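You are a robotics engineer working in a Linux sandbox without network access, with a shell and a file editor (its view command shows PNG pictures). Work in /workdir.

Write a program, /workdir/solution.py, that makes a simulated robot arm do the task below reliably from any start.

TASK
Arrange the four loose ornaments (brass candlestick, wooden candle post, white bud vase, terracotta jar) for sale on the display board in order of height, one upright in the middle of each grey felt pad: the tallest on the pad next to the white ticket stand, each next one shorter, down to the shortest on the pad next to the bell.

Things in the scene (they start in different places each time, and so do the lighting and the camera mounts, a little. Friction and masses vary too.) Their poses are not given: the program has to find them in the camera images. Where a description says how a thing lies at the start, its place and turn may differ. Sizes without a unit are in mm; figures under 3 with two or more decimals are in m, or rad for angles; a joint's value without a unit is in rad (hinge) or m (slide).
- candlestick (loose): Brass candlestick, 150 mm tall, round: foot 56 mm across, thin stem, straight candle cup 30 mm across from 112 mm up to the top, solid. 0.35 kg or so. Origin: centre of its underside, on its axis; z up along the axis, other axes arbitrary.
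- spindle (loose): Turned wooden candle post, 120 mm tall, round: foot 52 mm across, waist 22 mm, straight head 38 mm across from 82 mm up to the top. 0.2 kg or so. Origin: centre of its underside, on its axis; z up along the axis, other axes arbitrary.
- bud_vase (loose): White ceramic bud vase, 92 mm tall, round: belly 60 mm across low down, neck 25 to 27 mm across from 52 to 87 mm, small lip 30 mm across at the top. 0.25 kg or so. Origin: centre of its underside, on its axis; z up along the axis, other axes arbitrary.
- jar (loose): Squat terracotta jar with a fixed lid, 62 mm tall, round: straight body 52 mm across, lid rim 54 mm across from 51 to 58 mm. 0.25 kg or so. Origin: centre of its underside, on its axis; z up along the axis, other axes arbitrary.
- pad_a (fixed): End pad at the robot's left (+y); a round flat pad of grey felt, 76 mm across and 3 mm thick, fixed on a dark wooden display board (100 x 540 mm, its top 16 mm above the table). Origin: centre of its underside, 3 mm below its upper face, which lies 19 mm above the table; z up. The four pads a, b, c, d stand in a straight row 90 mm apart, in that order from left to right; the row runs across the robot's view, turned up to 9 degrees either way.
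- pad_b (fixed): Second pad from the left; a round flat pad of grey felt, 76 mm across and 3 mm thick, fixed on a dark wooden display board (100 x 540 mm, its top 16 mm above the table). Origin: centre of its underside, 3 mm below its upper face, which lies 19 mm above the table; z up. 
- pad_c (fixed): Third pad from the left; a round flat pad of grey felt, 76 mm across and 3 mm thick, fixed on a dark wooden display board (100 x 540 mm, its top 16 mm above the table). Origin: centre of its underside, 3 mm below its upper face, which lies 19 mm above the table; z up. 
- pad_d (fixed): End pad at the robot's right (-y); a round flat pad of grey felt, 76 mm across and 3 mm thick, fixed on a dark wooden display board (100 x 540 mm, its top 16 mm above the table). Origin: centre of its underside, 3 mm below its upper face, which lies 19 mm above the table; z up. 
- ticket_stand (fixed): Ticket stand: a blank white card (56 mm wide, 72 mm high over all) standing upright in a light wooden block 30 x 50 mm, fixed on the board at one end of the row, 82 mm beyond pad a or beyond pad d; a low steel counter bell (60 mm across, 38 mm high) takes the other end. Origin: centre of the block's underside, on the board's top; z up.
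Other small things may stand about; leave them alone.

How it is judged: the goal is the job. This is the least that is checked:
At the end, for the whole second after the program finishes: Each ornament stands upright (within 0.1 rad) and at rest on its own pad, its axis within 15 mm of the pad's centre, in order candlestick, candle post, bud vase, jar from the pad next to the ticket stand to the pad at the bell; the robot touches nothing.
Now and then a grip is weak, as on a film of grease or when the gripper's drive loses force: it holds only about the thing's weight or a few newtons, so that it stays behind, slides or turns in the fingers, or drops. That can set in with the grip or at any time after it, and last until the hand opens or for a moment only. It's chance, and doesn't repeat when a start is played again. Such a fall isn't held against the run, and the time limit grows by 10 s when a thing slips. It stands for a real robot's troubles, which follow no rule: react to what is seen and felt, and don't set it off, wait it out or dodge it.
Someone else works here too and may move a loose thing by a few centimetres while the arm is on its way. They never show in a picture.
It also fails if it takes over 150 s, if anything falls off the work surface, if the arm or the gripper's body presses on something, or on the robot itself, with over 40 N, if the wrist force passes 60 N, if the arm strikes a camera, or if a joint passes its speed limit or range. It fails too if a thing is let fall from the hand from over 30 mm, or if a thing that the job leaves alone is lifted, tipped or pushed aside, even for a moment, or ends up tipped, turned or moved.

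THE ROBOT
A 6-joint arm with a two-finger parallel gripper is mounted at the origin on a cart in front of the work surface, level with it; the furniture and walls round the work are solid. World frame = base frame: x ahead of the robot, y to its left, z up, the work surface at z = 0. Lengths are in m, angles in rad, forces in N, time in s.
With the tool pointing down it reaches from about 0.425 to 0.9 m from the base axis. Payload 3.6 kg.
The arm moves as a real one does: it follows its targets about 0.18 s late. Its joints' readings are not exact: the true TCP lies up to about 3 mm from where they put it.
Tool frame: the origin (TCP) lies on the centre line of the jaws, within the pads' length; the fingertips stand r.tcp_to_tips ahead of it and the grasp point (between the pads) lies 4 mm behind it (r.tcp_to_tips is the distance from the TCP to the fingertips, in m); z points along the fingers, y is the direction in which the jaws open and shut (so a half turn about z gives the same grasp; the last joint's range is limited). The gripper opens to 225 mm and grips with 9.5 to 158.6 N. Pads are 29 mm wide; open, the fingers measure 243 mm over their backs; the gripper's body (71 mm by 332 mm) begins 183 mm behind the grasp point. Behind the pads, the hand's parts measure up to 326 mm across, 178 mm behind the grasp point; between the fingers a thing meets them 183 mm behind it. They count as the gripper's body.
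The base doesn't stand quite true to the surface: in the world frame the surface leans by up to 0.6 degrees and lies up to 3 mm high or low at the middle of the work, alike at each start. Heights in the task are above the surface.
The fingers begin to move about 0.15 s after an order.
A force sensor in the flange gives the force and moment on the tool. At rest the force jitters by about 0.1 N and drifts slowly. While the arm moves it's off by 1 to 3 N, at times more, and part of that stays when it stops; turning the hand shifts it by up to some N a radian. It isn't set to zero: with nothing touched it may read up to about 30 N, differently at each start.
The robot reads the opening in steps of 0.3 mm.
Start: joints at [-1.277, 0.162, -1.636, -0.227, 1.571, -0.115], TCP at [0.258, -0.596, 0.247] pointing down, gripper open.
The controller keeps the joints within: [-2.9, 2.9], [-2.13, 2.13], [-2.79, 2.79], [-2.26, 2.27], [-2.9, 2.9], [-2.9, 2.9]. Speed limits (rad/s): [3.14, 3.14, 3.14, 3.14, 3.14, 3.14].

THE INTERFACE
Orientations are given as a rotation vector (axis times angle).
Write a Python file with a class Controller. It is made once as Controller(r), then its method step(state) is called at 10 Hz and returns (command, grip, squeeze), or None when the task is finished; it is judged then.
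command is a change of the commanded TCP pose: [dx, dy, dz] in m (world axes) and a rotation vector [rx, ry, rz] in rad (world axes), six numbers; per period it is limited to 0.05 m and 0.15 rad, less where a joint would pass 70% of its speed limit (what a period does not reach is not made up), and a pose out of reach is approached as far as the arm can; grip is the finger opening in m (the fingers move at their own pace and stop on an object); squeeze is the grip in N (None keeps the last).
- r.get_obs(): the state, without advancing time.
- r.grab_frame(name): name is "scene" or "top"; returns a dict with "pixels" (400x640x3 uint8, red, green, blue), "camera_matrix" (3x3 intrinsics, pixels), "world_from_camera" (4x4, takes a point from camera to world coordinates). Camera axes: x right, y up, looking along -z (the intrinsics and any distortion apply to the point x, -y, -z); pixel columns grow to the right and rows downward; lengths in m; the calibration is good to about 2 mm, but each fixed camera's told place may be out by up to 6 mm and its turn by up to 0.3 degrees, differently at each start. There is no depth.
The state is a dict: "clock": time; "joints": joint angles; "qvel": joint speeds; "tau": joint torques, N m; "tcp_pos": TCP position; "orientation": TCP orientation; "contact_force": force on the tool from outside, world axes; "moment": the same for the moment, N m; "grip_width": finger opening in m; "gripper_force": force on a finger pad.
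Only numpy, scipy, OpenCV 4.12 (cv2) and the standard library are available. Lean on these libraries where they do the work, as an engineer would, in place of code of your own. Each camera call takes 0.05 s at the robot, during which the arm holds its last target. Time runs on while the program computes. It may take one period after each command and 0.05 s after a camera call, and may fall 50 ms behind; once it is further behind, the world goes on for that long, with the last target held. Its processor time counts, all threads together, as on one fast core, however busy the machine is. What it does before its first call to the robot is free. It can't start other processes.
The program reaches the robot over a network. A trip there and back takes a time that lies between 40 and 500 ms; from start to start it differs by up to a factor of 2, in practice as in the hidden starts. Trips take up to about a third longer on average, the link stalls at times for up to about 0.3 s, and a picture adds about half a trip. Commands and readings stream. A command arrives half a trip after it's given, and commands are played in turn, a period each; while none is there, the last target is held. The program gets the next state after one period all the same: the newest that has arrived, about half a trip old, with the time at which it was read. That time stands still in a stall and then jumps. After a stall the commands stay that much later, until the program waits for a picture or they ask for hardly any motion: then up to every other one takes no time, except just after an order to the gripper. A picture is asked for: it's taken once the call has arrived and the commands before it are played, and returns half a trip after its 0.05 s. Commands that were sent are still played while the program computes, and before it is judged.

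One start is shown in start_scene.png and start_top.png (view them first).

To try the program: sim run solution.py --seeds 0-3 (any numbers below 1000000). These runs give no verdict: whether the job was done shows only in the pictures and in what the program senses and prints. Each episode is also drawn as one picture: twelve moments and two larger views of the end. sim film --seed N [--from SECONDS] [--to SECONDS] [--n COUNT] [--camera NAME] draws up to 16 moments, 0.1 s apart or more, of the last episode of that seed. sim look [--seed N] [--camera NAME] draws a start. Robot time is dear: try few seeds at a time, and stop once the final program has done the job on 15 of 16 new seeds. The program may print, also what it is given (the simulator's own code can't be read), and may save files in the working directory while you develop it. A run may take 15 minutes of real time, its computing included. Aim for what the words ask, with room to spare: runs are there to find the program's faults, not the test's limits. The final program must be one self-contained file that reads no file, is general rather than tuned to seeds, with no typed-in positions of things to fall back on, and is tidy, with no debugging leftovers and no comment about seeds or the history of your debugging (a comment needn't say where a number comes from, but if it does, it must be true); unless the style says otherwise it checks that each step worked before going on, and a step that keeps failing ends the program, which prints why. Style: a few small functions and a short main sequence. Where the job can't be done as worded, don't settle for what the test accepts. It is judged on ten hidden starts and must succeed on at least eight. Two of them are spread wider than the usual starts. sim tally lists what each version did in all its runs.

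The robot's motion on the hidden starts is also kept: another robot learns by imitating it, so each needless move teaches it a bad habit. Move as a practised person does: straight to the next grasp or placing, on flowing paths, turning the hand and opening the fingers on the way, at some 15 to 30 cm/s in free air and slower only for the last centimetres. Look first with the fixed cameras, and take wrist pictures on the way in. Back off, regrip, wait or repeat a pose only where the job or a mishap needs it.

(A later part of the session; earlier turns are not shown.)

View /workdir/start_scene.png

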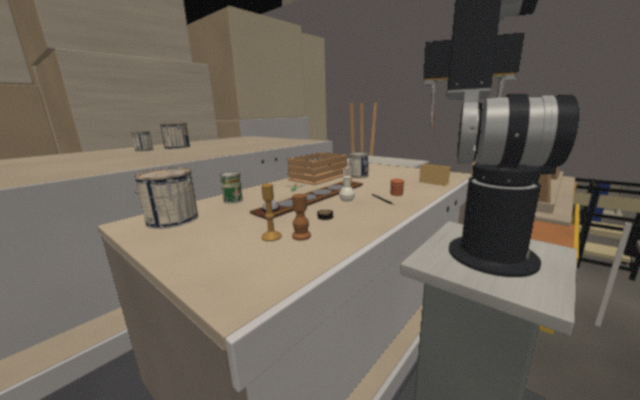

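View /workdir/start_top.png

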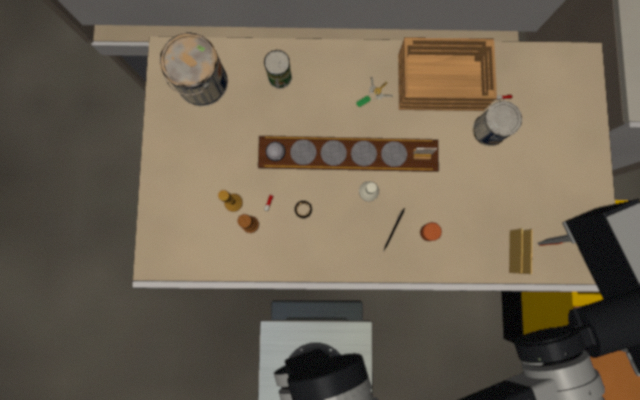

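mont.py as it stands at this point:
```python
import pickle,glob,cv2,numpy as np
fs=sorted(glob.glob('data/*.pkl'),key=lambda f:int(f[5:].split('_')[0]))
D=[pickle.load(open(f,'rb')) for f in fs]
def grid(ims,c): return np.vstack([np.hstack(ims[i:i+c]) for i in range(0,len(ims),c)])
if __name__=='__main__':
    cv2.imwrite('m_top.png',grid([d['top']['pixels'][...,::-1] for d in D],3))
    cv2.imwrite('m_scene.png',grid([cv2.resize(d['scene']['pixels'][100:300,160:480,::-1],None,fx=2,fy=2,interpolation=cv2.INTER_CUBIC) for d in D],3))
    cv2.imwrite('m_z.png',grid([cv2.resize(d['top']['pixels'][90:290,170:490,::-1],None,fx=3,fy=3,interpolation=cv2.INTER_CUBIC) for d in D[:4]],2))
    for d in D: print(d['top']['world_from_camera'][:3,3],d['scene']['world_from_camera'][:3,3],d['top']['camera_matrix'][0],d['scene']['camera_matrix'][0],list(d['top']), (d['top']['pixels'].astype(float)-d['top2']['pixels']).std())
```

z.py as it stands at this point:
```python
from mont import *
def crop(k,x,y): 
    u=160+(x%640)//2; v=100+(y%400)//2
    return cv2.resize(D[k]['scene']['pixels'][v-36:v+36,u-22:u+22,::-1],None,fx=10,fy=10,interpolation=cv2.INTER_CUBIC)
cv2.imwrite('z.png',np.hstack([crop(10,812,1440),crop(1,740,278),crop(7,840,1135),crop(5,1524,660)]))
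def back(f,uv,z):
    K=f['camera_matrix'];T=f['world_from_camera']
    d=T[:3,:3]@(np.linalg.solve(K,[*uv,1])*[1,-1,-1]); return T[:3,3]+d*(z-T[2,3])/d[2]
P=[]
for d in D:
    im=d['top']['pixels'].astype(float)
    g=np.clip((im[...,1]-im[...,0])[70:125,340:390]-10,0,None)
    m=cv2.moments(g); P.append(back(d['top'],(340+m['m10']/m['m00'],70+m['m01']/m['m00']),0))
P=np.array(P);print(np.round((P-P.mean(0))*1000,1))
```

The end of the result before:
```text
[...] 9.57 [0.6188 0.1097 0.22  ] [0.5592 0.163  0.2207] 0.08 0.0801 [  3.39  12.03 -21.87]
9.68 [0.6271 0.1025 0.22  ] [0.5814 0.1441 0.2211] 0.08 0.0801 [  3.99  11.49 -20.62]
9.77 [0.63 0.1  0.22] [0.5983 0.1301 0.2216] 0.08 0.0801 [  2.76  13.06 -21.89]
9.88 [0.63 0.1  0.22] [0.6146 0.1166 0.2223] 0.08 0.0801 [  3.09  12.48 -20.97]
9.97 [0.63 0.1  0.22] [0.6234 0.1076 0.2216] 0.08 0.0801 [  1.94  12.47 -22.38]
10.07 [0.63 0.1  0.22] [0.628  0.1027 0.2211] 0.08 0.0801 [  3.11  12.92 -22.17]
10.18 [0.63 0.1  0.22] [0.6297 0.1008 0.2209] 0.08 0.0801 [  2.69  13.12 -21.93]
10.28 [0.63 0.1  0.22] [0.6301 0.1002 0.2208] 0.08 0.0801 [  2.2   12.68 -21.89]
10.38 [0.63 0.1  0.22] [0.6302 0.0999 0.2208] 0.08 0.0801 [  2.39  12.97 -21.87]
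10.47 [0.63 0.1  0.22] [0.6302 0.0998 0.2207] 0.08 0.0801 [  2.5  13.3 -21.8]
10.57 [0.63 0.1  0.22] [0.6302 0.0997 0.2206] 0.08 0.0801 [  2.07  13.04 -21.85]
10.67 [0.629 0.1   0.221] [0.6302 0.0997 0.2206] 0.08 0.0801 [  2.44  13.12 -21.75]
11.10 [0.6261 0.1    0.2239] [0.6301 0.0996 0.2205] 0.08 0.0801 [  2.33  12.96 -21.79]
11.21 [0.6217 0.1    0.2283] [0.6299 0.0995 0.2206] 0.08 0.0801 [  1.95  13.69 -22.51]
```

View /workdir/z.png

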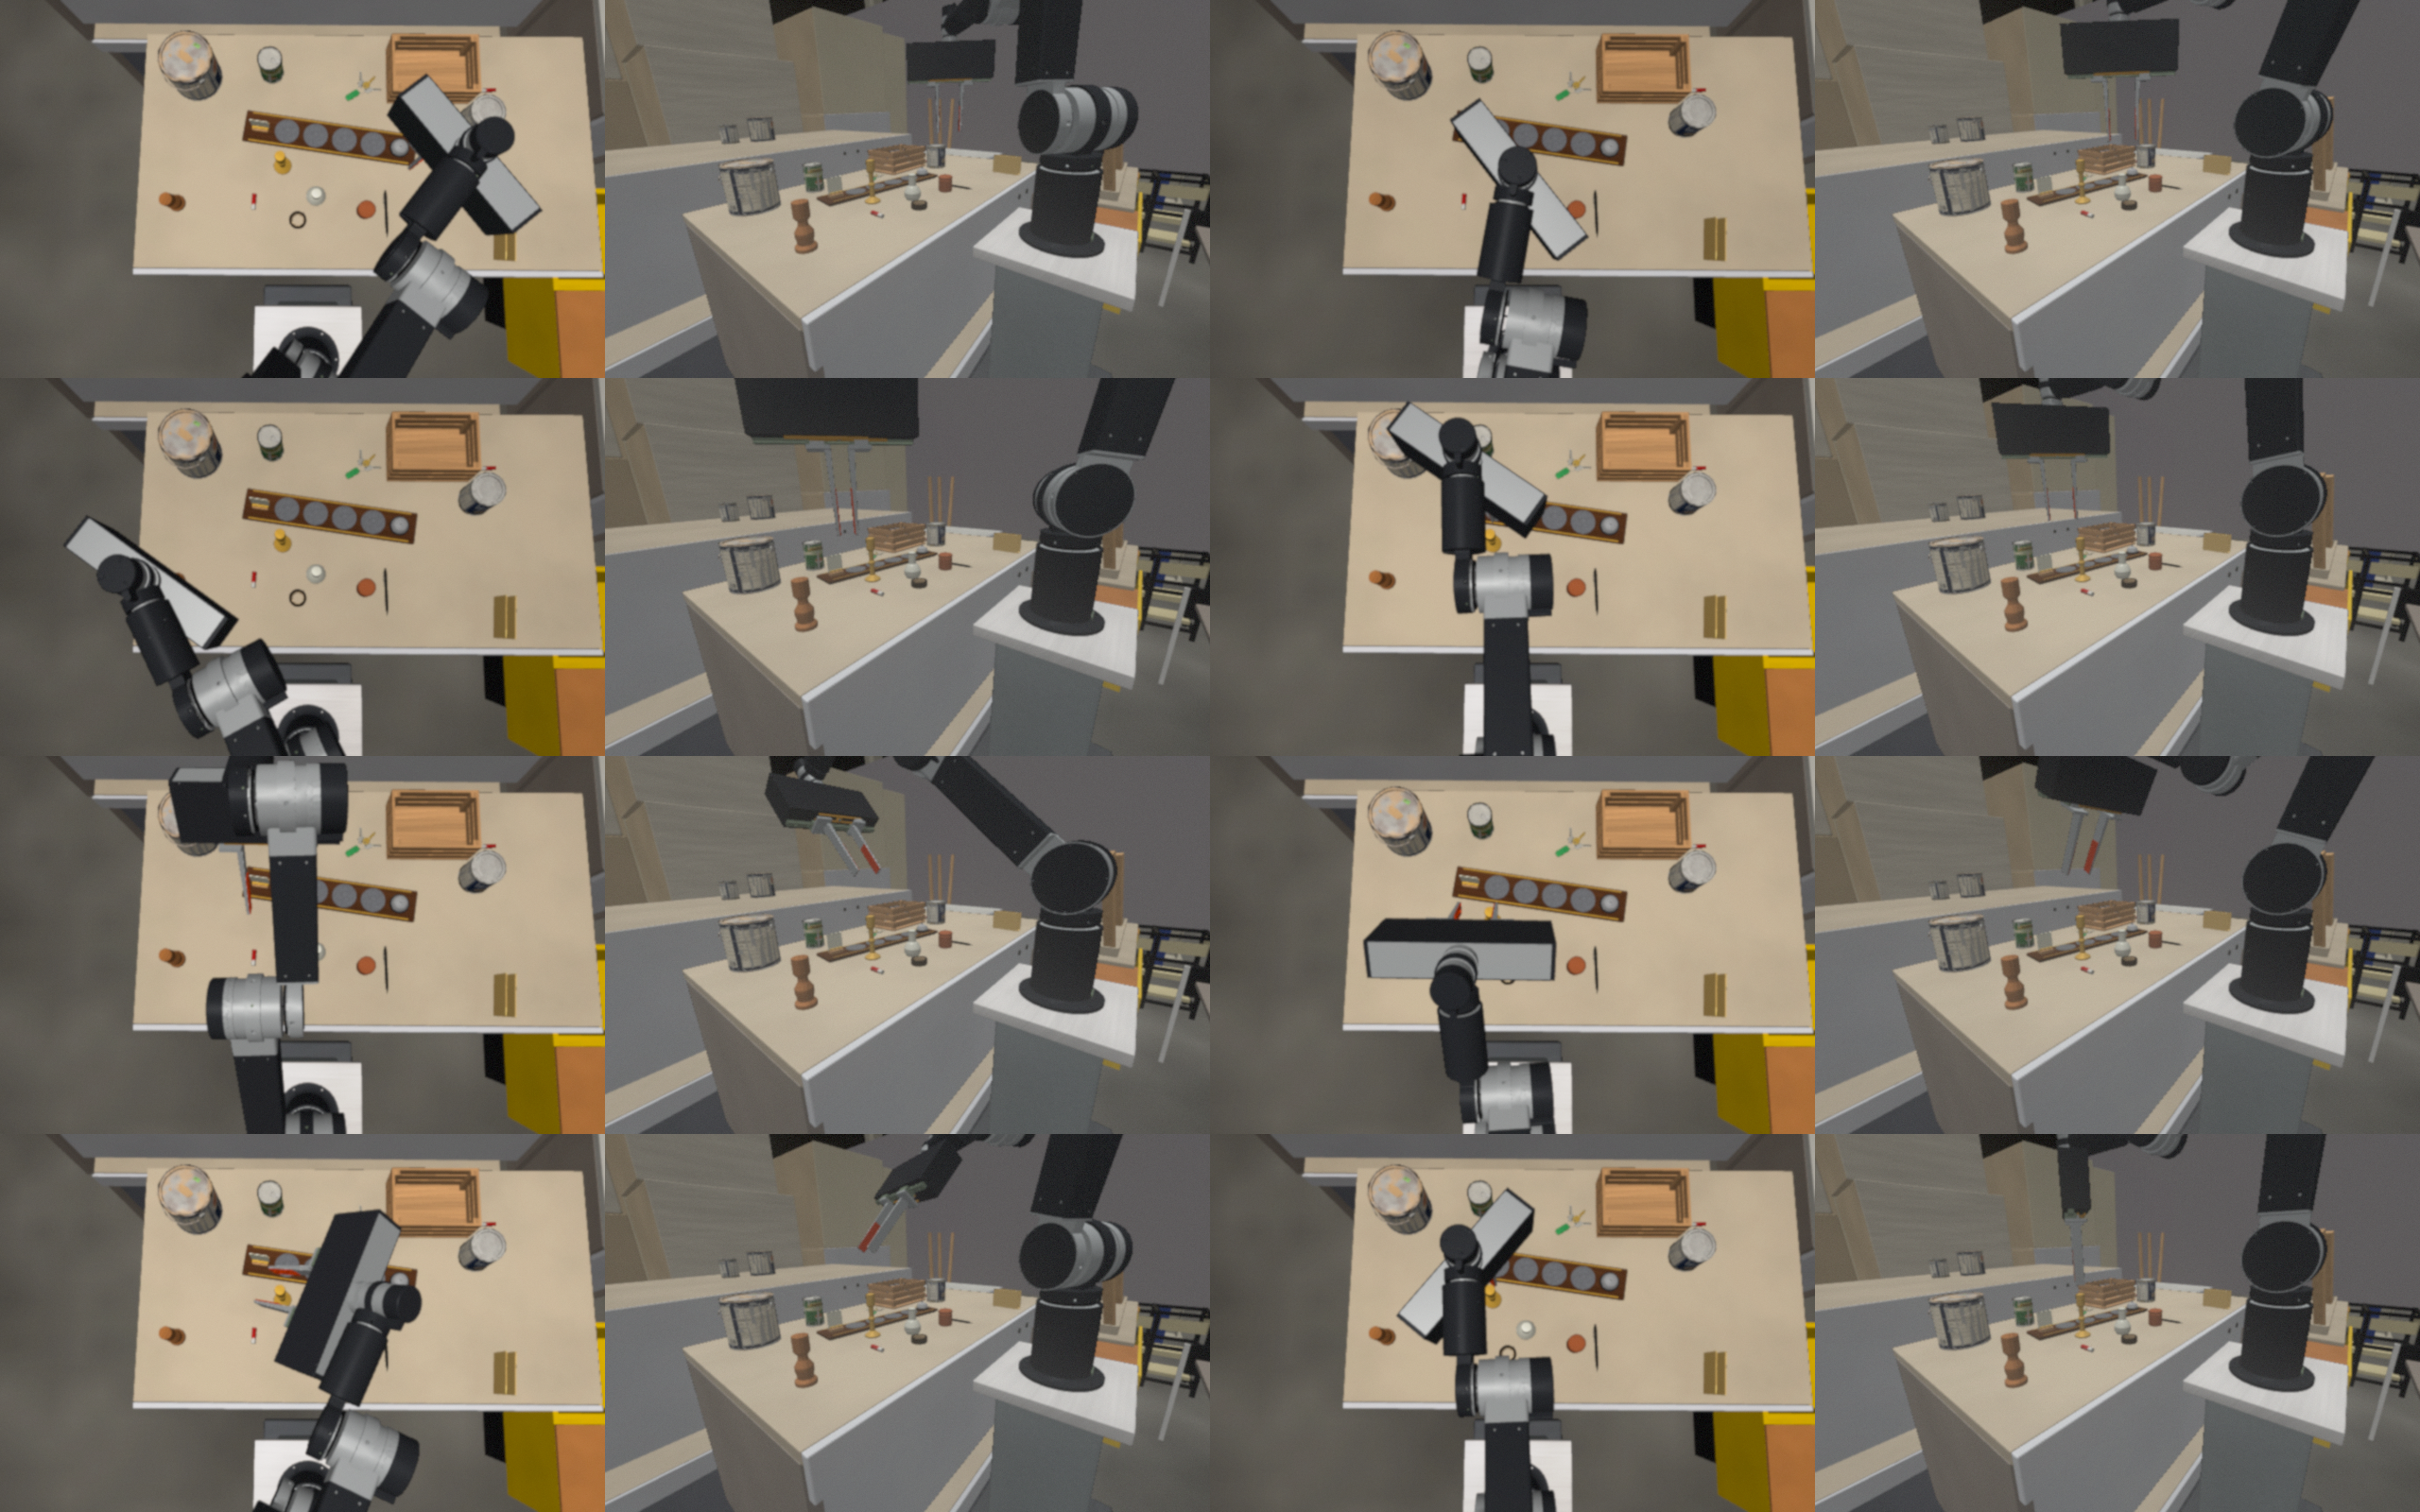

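```bash
cd /workdir; cat > z.py <<'E'
from mont import *
np.set_printoptions(suppress=True,linewidth=200,precision=3)
log,fr=pickle.load(open('probe.pkl','rb'))
c=lambda im,u,v: cv2.resize(im[v-40:v+40,u-30:u+30,::-1],None,fx=8,fy=8,interpolation=cv2.INTER_CUBIC)
cv2.imwrite('z.png',np.hstack([c(fr[2][1]['pixels'],256,130),c(fr[4][1]['pixels'],268,100),c(fr[5][1]['pixels'],285,95),c(fr[7][1]['pixels'],278,120)]))
for d in D:
    im=d['top']['pixels'].astype(np.float32); t=np.median(im[120:270,170:480].reshape(-1,3),0)
    L=np.log(im+1)-np.log(t); m=(np.linalg.norm(L,axis=2)>.25)|(L[...,2]-L[...,0]>.12)
    n,lab,s,cen=cv2.connectedComponentsWithStats(cv2.erode(m.astype('u1'),np.ones((5,5))))
    out=[]
    for i in range(1,n):
        if 100<s[i,4]<1200 and 140<cen[i,1]<280:
            x=L[lab==i]; a=x[:,0]-x[:,1]; b=x[:,1]-x[:,2]
            out.append((np.median(np.arctan2(b,a)),np.std(np.unwrap(np.arctan2(b,a))),np.median(np.hypot(a,b)),s[i,4]))
    print(t,' | '.join('%.2f %.2f %.2f %d'%o for o in sorted(out)))
# kinematics
from scipy.spatial.transform import Rotation as R
from scipy.optimize import least_squares
import itertools
Q=np.array([l[0]['joints'] for l in log]);P=np.array([l[0]['tcp_pos'] for l in log]);O=R.from_rotvec([l[0]['orientation'] for l in log])
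best=[]
for s5,s6,a5,a6,sp in itertools.product((1,-1),(1,-1),'xz','y',(1,-1)):
    W=R.from_euler('z',Q[:,:1])*R.from_euler('y',sp*(Q[:,1:2]-Q[:,2:3]+Q[:,3:4]))*R.from_euler(a5,s5*Q[:,4:5])*R.from_euler(a6,s6*Q[:,5:])
    E=W.inv()*O; best.append(((E*E[0].inv()).magnitude().max(),s5,s6,a5,sp,E[0].as_matrix()))
b=min(best,key=lambda b:b[0]);print(b)
p=R.from_euler('z',-Q[:,:1]).apply(P); tz=(R.from_euler('z',-Q[:,:1])*O).apply([0,0,1])
def f(x):
    u=lambda a:np.c_[np.sin(a),0*a,np.cos(a)]
    return (np.array([0,x[0],x[1]])+x[2]*u(Q[:,1])+x[3]*u(Q[:,1]-Q[:,2])+x[4]*u(Q[:,1]-Q[:,2]+Q[:,3])+x[5]*tz-p).ravel()
s=least_squares(f,np.ones(6)*.2);print(s.x,abs(s.fun).max())
E
python3 z.py
```

View /workdir/z.png

```text
[171. 155. 134.] -2.11 0.07 0.11 173 | 0.63 0.03 0.64 181 | 0.96 0.07 0.59 240 | 1.27 0.05 0.39 816 | 1.35 0.02 0.83 198
[171. 156. 132.] -2.31 0.06 0.12 163 | 0.61 0.04 0.64 200 | 0.90 0.07 0.59 260 | 1.30 0.03 0.40 837 | 1.37 0.01 0.82 199
[171. 156. 134.] 0.61 0.03 0.67 195 | 1.01 0.07 0.64 219 | 1.29 0.03 0.45 762 | 1.34 0.02 0.90 186
[165. 153. 124.] 0.61 0.07 0.68 221 | 0.86 0.07 0.64 186 | 1.23 0.06 0.43 824 | 1.26 0.03 0.84 216
[151. 139. 121.] -2.12 0.06 0.14 141 | 0.54 0.05 0.70 212 | 0.94 0.05 0.63 185 | 1.32 0.13 0.47 812 | 1.37 0.01 0.94 192
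[155. 141. 122.] -2.46 0.20 0.11 186 | 0.66 0.04 0.71 203 | 0.97 0.05 0.65 196 | 1.32 0.16 0.43 770 | 1.39 0.01 0.88 184
[152. 141. 125.] 0.68 0.04 0.68 186 | 1.00 0.06 0.69 215 | 1.25 0.13 0.48 657 | 1.38 0.02 0.92 192
[148. 136. 119.] -2.05 0.07 0.13 202 | 0.48 0.04 0.55 187 | 0.88 0.07 0.40 180 | 1.32 0.11 0.27 725 | 1.33 0.03 0.61 186
[159. 144. 124.] -2.39 0.11 0.09 142 | 0.62 0.05 0.69 232 | 1.00 0.08 0.64 201 | 1.31 0.03 0.43 825 | 1.37 0.02 0.90 181
[179. 160. 135.] -2.18 0.06 0.13 159 | 0.53 0.04 0.55 183 | 0.83 0.08 0.47 222 | 1.30 0.10 0.39 738 | 1.32 0.02 0.66 167
[154. 141. 124.] 0.60 0.04 0.66 186 | 1.00 0.05 0.67 155 | 1.35 0.11 0.45 784 | 1.38 0.02 0.88 214
[157. 146. 131.] 0.66 0.05 0.66 213 | 0.95 0.05 0.64 166 | 1.27 0.09 0.54 789 | 1.36 0.02 1.02 204
(np.float64(1.7109685898544715e-15), 1, -1, 'z', 1, array([[ 0., -1., -0.],
       [ 0.,  0., -1.],
       [ 1.,  0.,  0.]]))
[0.075 0.28  0.429 0.345 0.241 0.38 ] 8.903811021809815e-11
```

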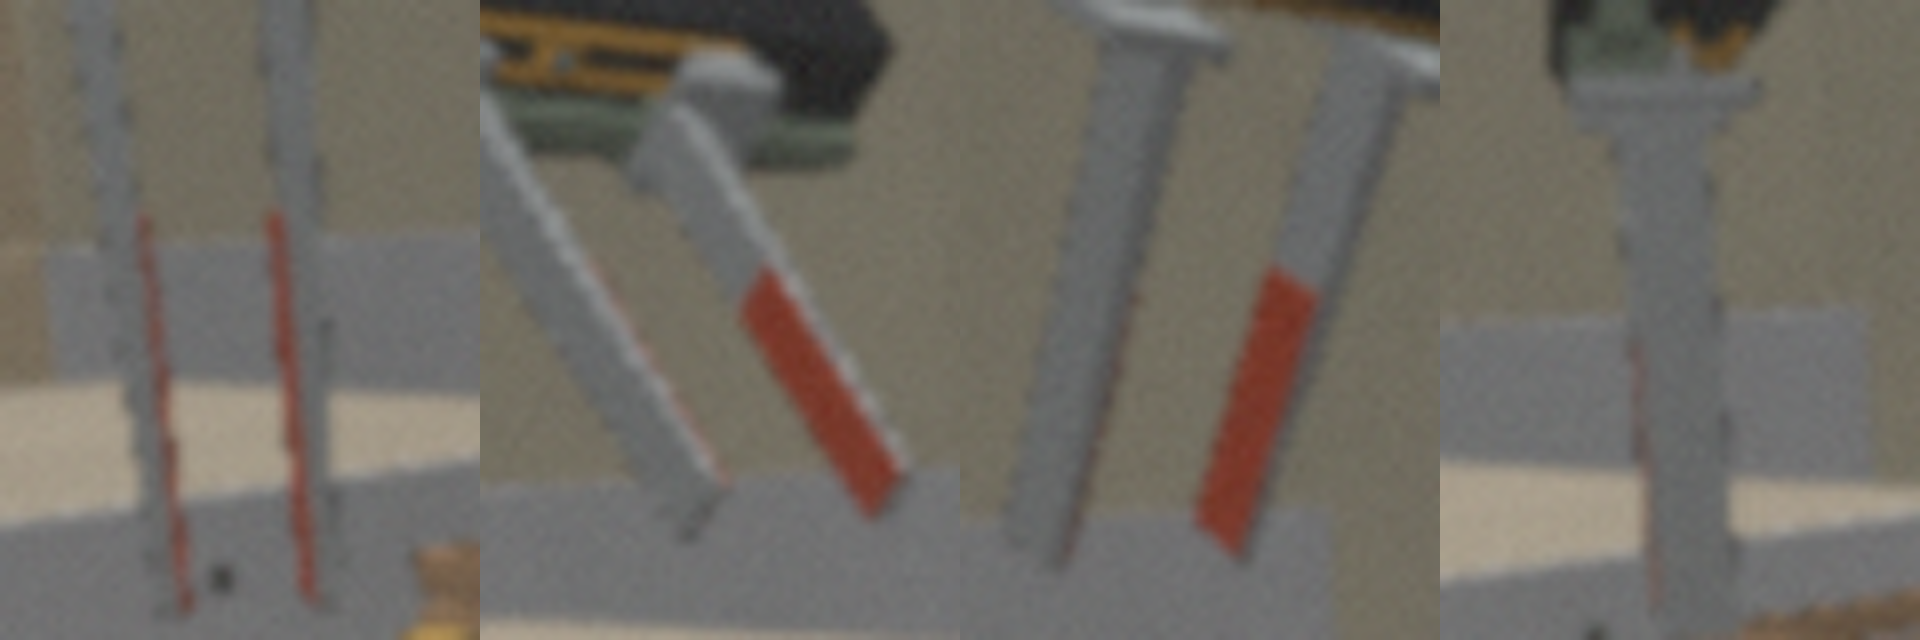

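```bash
cd /workdir; cat > vis.py <<'E'
"""Stand four ornaments on the display board's pads, tallest next to the ticket stand."""
from collections import namedtuple
from itertools import permutations

import cv2
import numpy as np
from scipy.ndimage import gaussian_filter1d
from scipy.optimize import least_squares
from scipy.spatial.transform import Rotation

cv2.setNumThreads(1)

UP = np.array([0.0, 0.0, 1.0])
PAD_TOP, PAD_RADIUS, PAD_PITCH, END_GAP = 0.019, 0.038, 0.090, 0.082


class Ornament:
    """A solid of revolution, and where it was last seen."""

    def __init__(self, name, profile_mm, hue, tip_height):
        self.name = name
        self.profile = np.array(profile_mm) / 1000  # rows of (height, radius)
        self.height, self.radius = self.profile.max(axis=0)
        self.hue = hue  # angle of the colour relative to the table's; None for white
        self.tip_height = tip_height  # of the fingertips above the underside, when gripped
        self.grip_width = 2 * self.profile[self.profile[:, 0] > tip_height, 1].max()
        self.base, self.axis = None, UP


def make_ornaments():
    """The ornaments, tallest first."""
    return [
        Ornament("candlestick", [(0, 28), (5, 28), (16, 8), (56, 7), (62, 11), (68, 7), (104, 7),
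                                 (112, 15), (150, 15)], 1.35, 0.085),
        Ornament("candle post", [(0, 26), (8, 26), (14, 17), (40, 22), (62, 11), (72, 11),
                                 (82, 19), (120, 19)], 0.95, 0.062),
        Ornament("bud vase", [(0, 20), (8, 26), (22, 30), (38, 25), (52, 13.5), (87, 12.5),
                              (89, 15), (92, 15)], None, 0.008),
        Ornament("jar", [(0, 25), (4, 26), (50, 26), (51, 27), (58, 27), (62, 24)], 0.58, 0.014),
    ]


def heading(angle):
    return np.array([np.cos(angle), np.sin(angle), 0.0])


def unit(v):
    return v / np.linalg.norm(v, axis=-1, keepdims=True)


# ---------------------------------------------------------------- pictures

class View:
    """A picture and its camera's geometry."""

    def __init__(self, frame, pose=None, table=None):
        self.matrix = frame["camera_matrix"]
        self.pose = frame["world_from_camera"] if pose is None else pose
        pixels = frame["pixels"].astype(np.float32) + 1
        if table is None:
            within_reach = np.mgrid[0.4:0.7:15j, -0.3:0.3:15j, 0:0:1j].reshape(3, -1).T
            table = np.median(sample(pixels, self.project(within_reach)), axis=0)
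        self.table = table
        self.rgb = pixels / table  # the table's colour is (1, 1, 1) in any light

    def project(self, points, pose=None):
        pose = self.pose if pose is None else pose
        rays = ((points - pose[:3, 3]) @ pose[:3, :3] * [1, -1, -1]) @ self.matrix.T
        return rays[..., :2] / rays[..., 2:]

    def at_height(self, pixel, z):
        ray = self.pose[:3, :3] @ (np.linalg.solve(self.matrix, [*pixel, 1]) * [1, -1, -1])
        return self.pose[:3, 3] + ray * (z - self.pose[2, 3]) / ray[2]


def sample(image, pixels):
    where = np.atleast_3d(pixels.T).T.astype(np.float32)
    values = cv2.remap(image, where, None, cv2.INTER_LINEAR, borderMode=cv2.BORDER_REPLICATE)
    return values.reshape(pixels.shape[:-1] + image.shape[2:])


def likeness(rgb, hue):
    """How well colours match a hue (None: white or grey), from 0 to 1."""
    red, yellow = np.log(rgb[..., 0] / rgb[..., 1]), np.log(rgb[..., 1] / rgb[..., 2])
    if hue is None:
        return np.clip(-(red + yellow) / 0.06 - 0.5, 0, 1) * (rgb[..., 1] > 0.4)
    vivid = np.clip(np.hypot(red, yellow) / 0.12 - 0.7, 0, 1)
    return vivid * np.clip(2 - np.abs(np.arctan2(yellow, red) - hue) / 0.15, 0, 1)


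def rings(profile, base, axis):
    """Points on the circles of a solid of revolution."""
    turn = Rotation.align_vectors([axis], [UP])[0].as_matrix()
    angles = np.linspace(0, 2 * np.pi, 32, endpoint=False)[:, None]
    circle = np.cos(angles) * turn[:, 0] + np.sin(angles) * turn[:, 1]
    return base + profile[:, :1, None] * axis + profile[:, 1:, None] * circle


def outline(view, profile, base, axis=UP, zoom=6):
    """Pixels along a solid's silhouette, and their outward normals."""
    circles = view.project(rings(profile, base, axis))
    corner = circles.min(axis=(0, 1)) - 1
    circles = np.round((circles - corner) * zoom).astype(np.int32)
    mask = np.zeros(circles.max(axis=(0, 1))[::-1] + zoom, np.uint8)
    for pair in zip(circles, circles[1:]):
        cv2.fillConvexPoly(mask, cv2.convexHull(np.vstack(pair)), 1)
    edge = cv2.findContours(mask, cv2.RETR_EXTERNAL, cv2.CHAIN_APPROX_NONE)[0][0][:, 0].astype(float)
    tangent = gaussian_filter1d(edge, zoom / 2, axis=0, order=1, mode="wrap")
    keep = np.linspace(0, len(edge), 64, endpoint=False).astype(int)
    return corner + edge[keep] / zoom, unit(tangent[keep, ::-1] * [-1, 1])


def match(view, edge, normals, hue, reach):
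    """The shift, within reach (pixels), that best lays an outline on the picture, and its score."""
    def scores(shifts, coloured_at):
        step = sample(view.rgb, shifts[:, None] + edge - normals) - sample(view.rgb, shifts[:, None] + edge + normals)
        contrast = np.linalg.norm(step - 0.6 * step.mean(axis=-1, keepdims=True), axis=-1)
        inside = likeness(sample(view.rgb, coloured_at + edge - 1.5 * normals), hue)
        return np.mean(inside * contrast / (contrast + 0.08), axis=-1)

    across, down = np.ceil(np.broadcast_to(reach, 2))
    coarse = np.mgrid[-across:across + 1, -down:down + 1].reshape(2, -1).T
    best = coarse[np.argmax(scores(coarse, coarse[:, None]))]
    fine = best + np.mgrid[-1:1:15j, -1:1:15j].reshape(2, -1).T
    fits = scores(fine, best)
    return fine[np.argmax(fits)], fits.max()


def locate(view, ornament, base, axis=UP, reach=3):
    """An ornament's base near a guess of the same height, and the score of the fit."""
    middle = axis * ornament.height / 2
    for pixels in (reach, 1):
        edge, normals = outline(view, ornament.profile, base, axis)
        shift, score = match(view, edge, normals, ornament.hue, pixels)
        base = view.at_height(view.project(base + middle) + shift, (base + middle)[2]) - middle
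    return base, score


def blobs(view, hue, z, least, most):
    """Places at height z of the patches of a hue that cover least to most pixels."""
    mask = cv2.morphologyEx((likeness(view.rgb, hue) > 0.5).astype(np.uint8), cv2.MORPH_OPEN, np.ones((5, 5)))
    _, _, stats, centres = cv2.connectedComponentsWithStats(mask)
    places = [view.at_height(c, z) for c, area in zip(centres, stats[:, 4]) if least < area < most]
    return [p for p in places if p[0] > 0.2 and np.hypot(p[0], p[1]) < 0.9]


def locate_pad(view, centre, reach=2):
    edge, normals = outline(view, np.array([(-0.001, PAD_RADIUS), (0, PAD_RADIUS)]), centre)
    shift, score = match(view, edge, normals, None, reach)
    return view.at_height(view.project(centre) + shift, PAD_TOP), score


def find_pads(top):
    """The pads' centres, starting at the ticket stand."""
    discs = [locate_pad(top, p) for p in blobs(top, None, PAD_TOP, 250, 800)]
    best,pads=0,None
    for (a, _), (d, _) in permutations(discs, 2):
        if abs(np.linalg.norm(d - a) - 3 * PAD_PITCH) < 0.006:
            row=np.linspace(a,d,4)
            s=sum(sc for p,sc in discs if np.linalg.norm(row-p,axis=1).min()<0.005)
            if s>best: best,pads=s,row
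    along = unit(pads[3] - pads[0])
    ends = [pads[0] - END_GAP * along, pads[3] + END_GAP * along]
    patch = np.mgrid[-0.018:0.018:9j, -0.018:0.018:9j, 0.012:0.012:1j].reshape(3, -1).T
    grey = [likeness(sample(top.rgb, top.project(end + patch)), None).mean() for end in ends]
    print('grey',np.round(grey,2),np.round([s for _,s in discs],2),np.linalg.norm(pads[3]-pads[0]))
    return pads if grey[0] < grey[1] else pads[::-1]
E
cat > t.py <<'E'
from mont import *
from vis import *
import time
np.set_printoptions(suppress=True,linewidth=200,precision=3)
ims=[]
for d in D:
    t0=time.time()
    top,sc=View(d['top']),View(d['scene']); pads=find_pads(top); row=[]
    print(pads.mean(0),[ (np.round(sc.project(q)-sc.project(p),1).tolist(),round(float(s),2)) for p in pads for q,s in [locate_pad(sc,p,4)]])
    for o in make_ornaments():
        c=sorted([locate(top,o,p*[1,1,0]) for p in blobs(top,o.hue,o.height/2,60,700)],key=lambda c:-c[1])
        b=c[0][0]; b2,s2=locate(sc,o,b,reach=5); t1=time.time();b3,s3=locate(sc,o,b+[.03,.02,0],reach=(22,9));t1=time.time()-t1
        print('  ',o.name,b,round(np.hypot(*b[:2]),3),np.array([s for _,s in c]),sc.project(b2)-sc.project(b),(b2-b)*1000,round(s2,2),(b3-b2)*1000,round(t1,3))
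        for v,p in ((top,b),(sc,b2)):
            e,n=outline(v,o.profile,p); u0=np.round(e.mean(0)-[20,32]).astype(int)
            im=cv2.resize(np.clip(v.rgb*v.table,0,255).astype('u1')[u0[1]:u0[1]+64,u0[0]:u0[0]+40,::-1],None,fx=6,fy=6,interpolation=cv2.INTER_CUBIC)
            for q in (e-u0+.5)*6: cv2.circle(im,tuple(q.astype(int)),1,(0,255,0))
            row.append(im)
    ims.append(np.hstack(row)); print(time.time()-t0)
cv2.imwrite('z.png',np.vstack([ims[i] for i in (1,2,7,10)]))
E
python3 t.py
```

View /workdir/z.png

```text
grey [0.26 1.  ] [0.77 0.77 0.77 0.77 0.2 ] 0.27076803914954944
[0.641 0.077 0.019] [([-0.9, -0.7], 0.32), ([-2.7, -1.1], 0.6), ([-1.9, -0.7], 0.58), ([-1.9, -1.0], 0.72)]
   candlestick [ 0.402  0.197 -0.   ] 0.448 [0.778] [-1.946 -1.208] [ 9.309 -1.71   0.   ] 0.73 [-1.934  1.724  0.   ] 0.006
   candle post [ 0.503 -0.38   0.   ] 0.631 [0.742] [-1.26  -0.672] [ 9.796 -5.758  0.   ] 0.57 [ 0.83  -1.357  0.   ] 0.006
   bud vase [0.522 0.176 0.   ] 0.551 [0.599 0.513 0.482 0.465 0.453 0.443 0.332 0.275 0.257] [-2.396 -1.118] [12.076 -0.733  0.   ] 0.6 [ 1.227 -0.449  0.   ] 0.006
   jar [ 0.469 -0.017 -0.   ] 0.47 [0.778 0.197 0.194 0.171] [-1.414 -0.77 ] [ 8.358 -2.525  0.   ] 0.69 [ 0.269 -0.067  0.   ] 0.006
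0.131089448928833
grey [0.28 1.  ] [0.4  0.76 0.75 0.75 0.75 0.17 0.18] 0.2709802127322613
[ 0.667 -0.065  0.019] [([2.6, -0.1], 0.68), ([2.1, 0.0], 0.39), ([2.4, 0.3], 0.65), ([2.4, 0.4], 0.53)]
   candlestick [ 0.581  0.082 -0.   ] 0.587 [0.779] [ 2.918 -0.86 ] [ -1.943 -11.433  -0.   ] 0.64 [-0.555  0.69   0.   ] 0.006
   candle post [0.462 0.406 0.   ] 0.615 [0.611] [ 3.829 -2.463] [  3.139 -11.253   0.   ] 0.07 [ 0.822 -0.483  0.   ] 0.006
   bud vase [ 0.635 -0.28   0.   ] 0.694 [0.58  0.542 0.465 0.457 0.453 0.451 0.393 0.271 0.208] [ 2.109 -3.577] [ 30.674 -56.035   0.   ] 0.2 [  22.425 -129.447    0.   ] 0.006
   jar [ 0.44  -0.171 -0.   ] 0.472 [0.773] [2.549 0.94 ] [-13.908   4.452   0.   ] 0.19 [ 0.591 -0.893  0.   ] 0.006
0.11372160911560059
grey [0.26 0.98] [0.76 0.76 0.76 0.77 0.15 0.18] 0.271043289828031
[ 0.657 -0.123  0.019] [([0.4, 1.6], 0.48), ([0.6, 1.7], 0.7), ([0.9, 1.9], 0.68), ([-4.0, 2.4], 0.39)]
   candlestick [ 0.48   0.155 -0.   ] 0.504 [0.785] [1.687 1.925] [-14.504   6.643   0.   ] 0.44 [-0.284  0.218  0.   ] 0.006
   candle post [0.328 0.308 0.   ] 0.449 [0.738] [2.231 1.155] [-7.617  0.156  0.   ] 0.48 [-0.437  0.291  0.   ] 0.006
   bud vase [ 0.493 -0.083  0.   ] 0.5 [0.543 0.479 0.472 0.468 0.464 0.454 0.277 0.195] [0.563 1.614] [-12.641  12.607   0.   ] 0.65 [-0.235 -0.113  0.   ] 0.006
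   jar [ 0.539 -0.196 -0.   ] 0.574 [0.77] [0.28  2.635] [-21.985  27.37    0.   ] 0.28 [ 1.028 -0.84   0.   ] 0.006
0.11377286911010742
grey [0.99 0.26] [0.76 0.76 0.76 0.76 0.16] 0.2707877111092546
[0.664 0.033 0.019] [([0.9, -0.9], 0.71), ([0.4, -0.7], 0.46), ([0.3, -0.3], 0.65), ([0.7, -0.3], 0.68)]
   candlestick [ 0.503  0.201 -0.   ] 0.541 [0.603] [ 0.676 -1.579] [ 7.454 -9.114  0.   ] 0.33 [ 0.376 -0.666  0.   ] 0.006
   candle post [ 0.494 -0.125  0.   ] 0.51 [0.387] [ 0.003 -1.185] [  8.48  -11.747   0.   ] 0.16 [ 112.442 -100.507    0.   ] 0.006
   bud vase [0.37  0.283 0.   ] 0.466 [0.548 0.471 0.458 0.457 0.453 0.431 0.271 0.087] [ 0.129 -1.758] [ 6.376 -6.398  0.   ] 0.63 [-0.276  0.236  0.   ] 0.006
   jar [ 0.455 -0.339 -0.   ] 0.567 [0.712] [-0.573  1.243] [-7.305 18.056  0.   ] 0.27 [-2.95  -0.087  0.   ] 0.006
0.11189794540405273
grey [1.   0.24] [0.18 0.77 0.77 0.77 0.77 0.15] 0.2700149514963467
[ 0.687 -0.027  0.019] [([0.0, -1.0], 0.68), ([-0.1, -1.1], 0.34), ([-0.1, -1.3], 0.69), ([-0.1, -1.6], 0.69)]
   candlestick [ 0.558  0.034 -0.   ] 0.559 [0.784 0.204 0.157] [ 0.125 -3.129] [ 22.17  -23.524   0.   ] 0.36 [-0.858  0.715  0.   ] 0.006
   candle post [0.396 0.182 0.   ] 0.436 [0.717] [ 0.27  -3.458] [ 14.704 -16.802   0.   ] 0.21 [-0.322 -0.286  0.   ] 0.006
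   bud vase [0.718 0.189 0.   ] 0.742 [0.562 0.489 0.475 0.473 0.467 0.46  0.275] [-1.003 -1.439] [14.885 -5.971  0.   ] 0.23 [ 49.032 -30.534   0.   ] 0.006
   jar [ 0.505 -0.268 -0.   ] 0.572 [0.651] [ 1.99  -1.543] [  5.683 -24.243   0.   ] 0.08 [ 32.913 148.864   0.   ] 0.006
0.11526775360107422
grey [0.18 0.99] [0.78 0.78 0.78 0.78 0.17 0.27] 0.27096202720198104
[0.645 0.035 0.019] [([0.9, -0.3], 0.74), ([0.9, 0.0], 0.73), ([-1.4, 0.4], 0.67), ([1.6, 0.1], 0.6)]
   candlestick [ 0.534  0.045 -0.   ] 0.536 [0.79  0.195 0.137] [ 0.554 -0.712] [ 3.677 -6.351  0.   ] 0.66 [0.23  0.004 0.   ] 0.006
   candle post [ 0.519 -0.166  0.   ] 0.545 [0.731] [0. 0.] [-0.  0.  0.] 0.13 [88.88   0.083  0.   ] 0.006
   bud vase [ 0.628 -0.181  0.   ] 0.653 [0.629 0.589 0.485 0.465 0.46  0.458 0.252] [ 0.135 -2.451] [ 24.993 -30.043   0.   ] 0.26 [-137.91   129.302    0.   ] 0.006
   jar [ 0.456  0.211 -0.   ] 0.502 [0.784] [-0.452 -4.96 ] [ 28.434 -22.835   0.   ] 0.15 [ 1.542 -1.165  0.   ] 0.006
0.11975765228271484
grey [0.99 0.08] [0.77 0.19 0.78 0.78 0.78] 0.2705208390347745
[0.664 0.032 0.019] [([-0.9, -1.3], 0.69), ([-0.6, -1.0], 0.64), ([-1.1, -1.3], 0.57), ([-0.9, -1.4], 0.73)]
   candlestick [ 0.454  0.221 -0.   ] 0.505 [0.794 0.166 0.151] [-0.864 -2.476] [ 14.701 -10.047   0.   ] 0.72 [-0.548  0.575  0.   ] 0.006
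   candle post [ 0.399 -0.321  0.   ] 0.512 [0.758] [-1.254 -1.539] [ 14.466 -17.487   0.   ] 0.45 [-0.301  0.483  0.   ] 0.006
   bud vase [ 0.68   0.249 -0.   ] 0.724 [0.554 0.498 0.487 0.475 0.47  0.267 0.226] [-3.016 -3.897] [ 40.442 -14.039   0.   ] 0.16 [ 24.89  -21.156   0.   ] 0.006
   jar [ 0.518 -0.167 -0.   ] 0.545 [0.782] [-1.417 -1.247] [ 14.361 -10.435   0.   ] 0.68 [ 0.167 -0.162  0.   ] 0.006
0.1189734935760498
grey [0.16 1.  ] [0.74 0.74 0.74 0.74 0.21 0.29] 0.270591151133175
[ 0.684 -0.029  0.019] [([-2.1, -1.9], 0.7), ([-1.9, -1.6], 0.69), ([-2.0, -1.4], 0.47), ([-1.1, -1.0], 0.65)]
   candlestick [ 0.562  0.015 -0.   ] 0.562 [0.745 0.2   0.145] [-1.985 -2.802] [ 25.976 -17.682   0.   ] 0.57 [ 1.139 -1.509  0.   ] 0.006
   candle post [ 0.472 -0.2    0.   ] 0.512 [0.682] [-1.966 -1.349] [ 15.488 -10.207   0.   ] 0.38 [ 1.096 -1.512  0.   ] 0.006
   bud vase [0.335 0.403 0.   ] 0.523 [0.604 0.546 0.474 0.465 0.463 0.461 0.283 0.249 0.2  ] [-4.366 -3.002] [15.807 -1.185  0.   ] 0.61 [ 0.459 -0.149  0.   ] 0.006
   jar [ 0.485  0.196 -0.   ] 0.524 [0.551 0.227 0.204 0.17  0.104] [-3.124 -2.463] [20.424 -6.519  0.   ] 0.21 [-0.606  0.718  0.   ] 0.006
0.13102221488952637
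grey [1.  0.2] [0.14 0.77 0.77 0.77 0.77 0.19] 0.27055439239127643
[0.607 0.084 0.019] [([-0.9, -0.3], 0.74), ([-0.4, -0.1], 0.45), ([-1.6, -0.6], 0.73), ([-1.0, -0.9], 0.75)]
   candlestick [ 0.457  0.012 -0.   ] 0.457 [0.776] [-1.25  -1.214] [10.625 -5.873  0.   ] 0.71 [-1.079  1.034  0.   ] 0.006
   candle post [0.455 0.203 0.   ] 0.498 [0.709] [-1.403 -1.486] [10.86  -4.156  0.   ] 0.58 [ 1.196 -1.369  0.   ] 0.006
   bud vase [0.366 0.195 0.   ] 0.414 [0.587 0.474 0.459 0.459 0.452 0.437 0.261 0.236] [-1.403 -1.588] [ 9.626 -4.439  0.   ] 0.64 [ 0.186 -0.352  0.   ] 0.006
   jar [ 0.307 -0.292 -0.   ] 0.424 [0.75] [-1.279  0.465] [1.059 8.664 0.   ] 0.32 [-0.04   0.787  0.   ] 0.006
0.11451387405395508
grey [1.   0.22] [0.46 0.18 0.74 0.75 0.75 0.76 0.19] 0.2703623158746857
[0.648 0.009 0.019] [([0.7, -0.7], 0.42), ([0.6, -0.9], 0.68), ([0.6, -1.3], 0.69), ([0.6, -1.4], 0.7)]
   candlestick [ 0.425  0.102 -0.   ] 0.437 [0.763] [ 0.843 -2.132] [ 10.282 -14.969   0.   ] 0.63 [ 1.038 -0.841  0.   ] 0.006
   candle post [ 0.399 -0.367  0.   ] 0.542 [0.544] [ 0.575 -0.684] [  3.325 -11.472   0.   ] 0.08 [-3.425  7.599  0.   ] 0.006
   bud vase [0.673 0.226 0.   ] 0.71 [0.528 0.528 0.457 0.449 0.441 0.437 0.404 0.272] [1.128 0.159] [-3.938 -1.72   0.   ] 0.29 [ 70.006 -46.919   0.   ] 0.006
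   jar [ 0.449 -0.127 -0.   ] 0.467 [0.68  0.236 0.204 0.114] [ 0.995 -0.624] [ 1.77  -8.771  0.   ] 0.2 [-0.379 -0.103  0.   ] 0.006
0.11849617958068848
grey [0.27 1.  ] [0.78 0.78 0.78 0.78 0.21 0.24] 0.2710066727594444
[0.638 0.013 0.019] [([2.6, 0.4], 0.68), ([2.0, 0.4], 0.7), ([1.9, 0.1], 0.75), ([2.0, 0.0], 0.71)]
   candlestick [ 0.491  0.299 -0.   ] 0.575 [0.78  0.193 0.161] [ 3.045 -0.871] [-2.043 -8.284  0.   ] 0.76 [ 0.495 -0.193  0.   ] 0.006
   candle post [0.435 0.024 0.   ] 0.435 [0.766] [2.389 0.516] [-9.263 -0.787  0.   ] 0.73 [-0.175  0.295  0.   ] 0.006
   bud vase [0.621 0.23  0.   ] 0.663 [0.603 0.571 0.483 0.48  0.479 0.471 0.262] [-3.742 -5.683] [ 53.883 -23.462   0.   ] 0.2 [75.694  5.361  0.   ] 0.006
   jar [ 0.421 -0.119 -0.   ] 0.437 [0.781] [1.983 0.625] [-9.664  1.881  0.   ] 0.77 [-1.462  1.826  0.   ] 0.005
0.1107022762298584
grey [0.99 0.12] [0.78 0.78 0.78 0.78] 0.2706643519058059
[ 0.674 -0.043  0.019] [([-0.1, -1.9], 0.71), ([0.1, -1.7], 0.41), ([0.0, -1.7], 0.66), ([0.3, -1.7], 0.42)]
   candlestick [ 0.543  0.103 -0.   ] 0.552 [0.787] [ 0.124 -3.322] [ 23.127 -21.451   0.   ] 0.24 [ 1.208 -0.883  0.   ] 0.006
   candle post [0.464 0.023 0.   ] 0.465 [0.697] [-4.347 -3.167] [ 30.967 -12.433   0.   ] 0.09 [143.4     2.415   0.   ] 0.006
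   bud vase [ 0.694 -0.26  -0.   ] 0.741 [0.533 0.511 0.509 0.497 0.486 0.26  0.155] [ 0.002 -1.132] [ 13.011 -15.078   0.   ] 0.09 [  4.55  144.151   0.   ] 0.006
   jar [ 0.445 -0.318 -0.   ] 0.547 [0.769] [ 0.005 -0.774] [ 5.778 -9.858  0.   ] 0.23 [-0.142  0.316  0.   ] 0.006
0.10356450080871582
```

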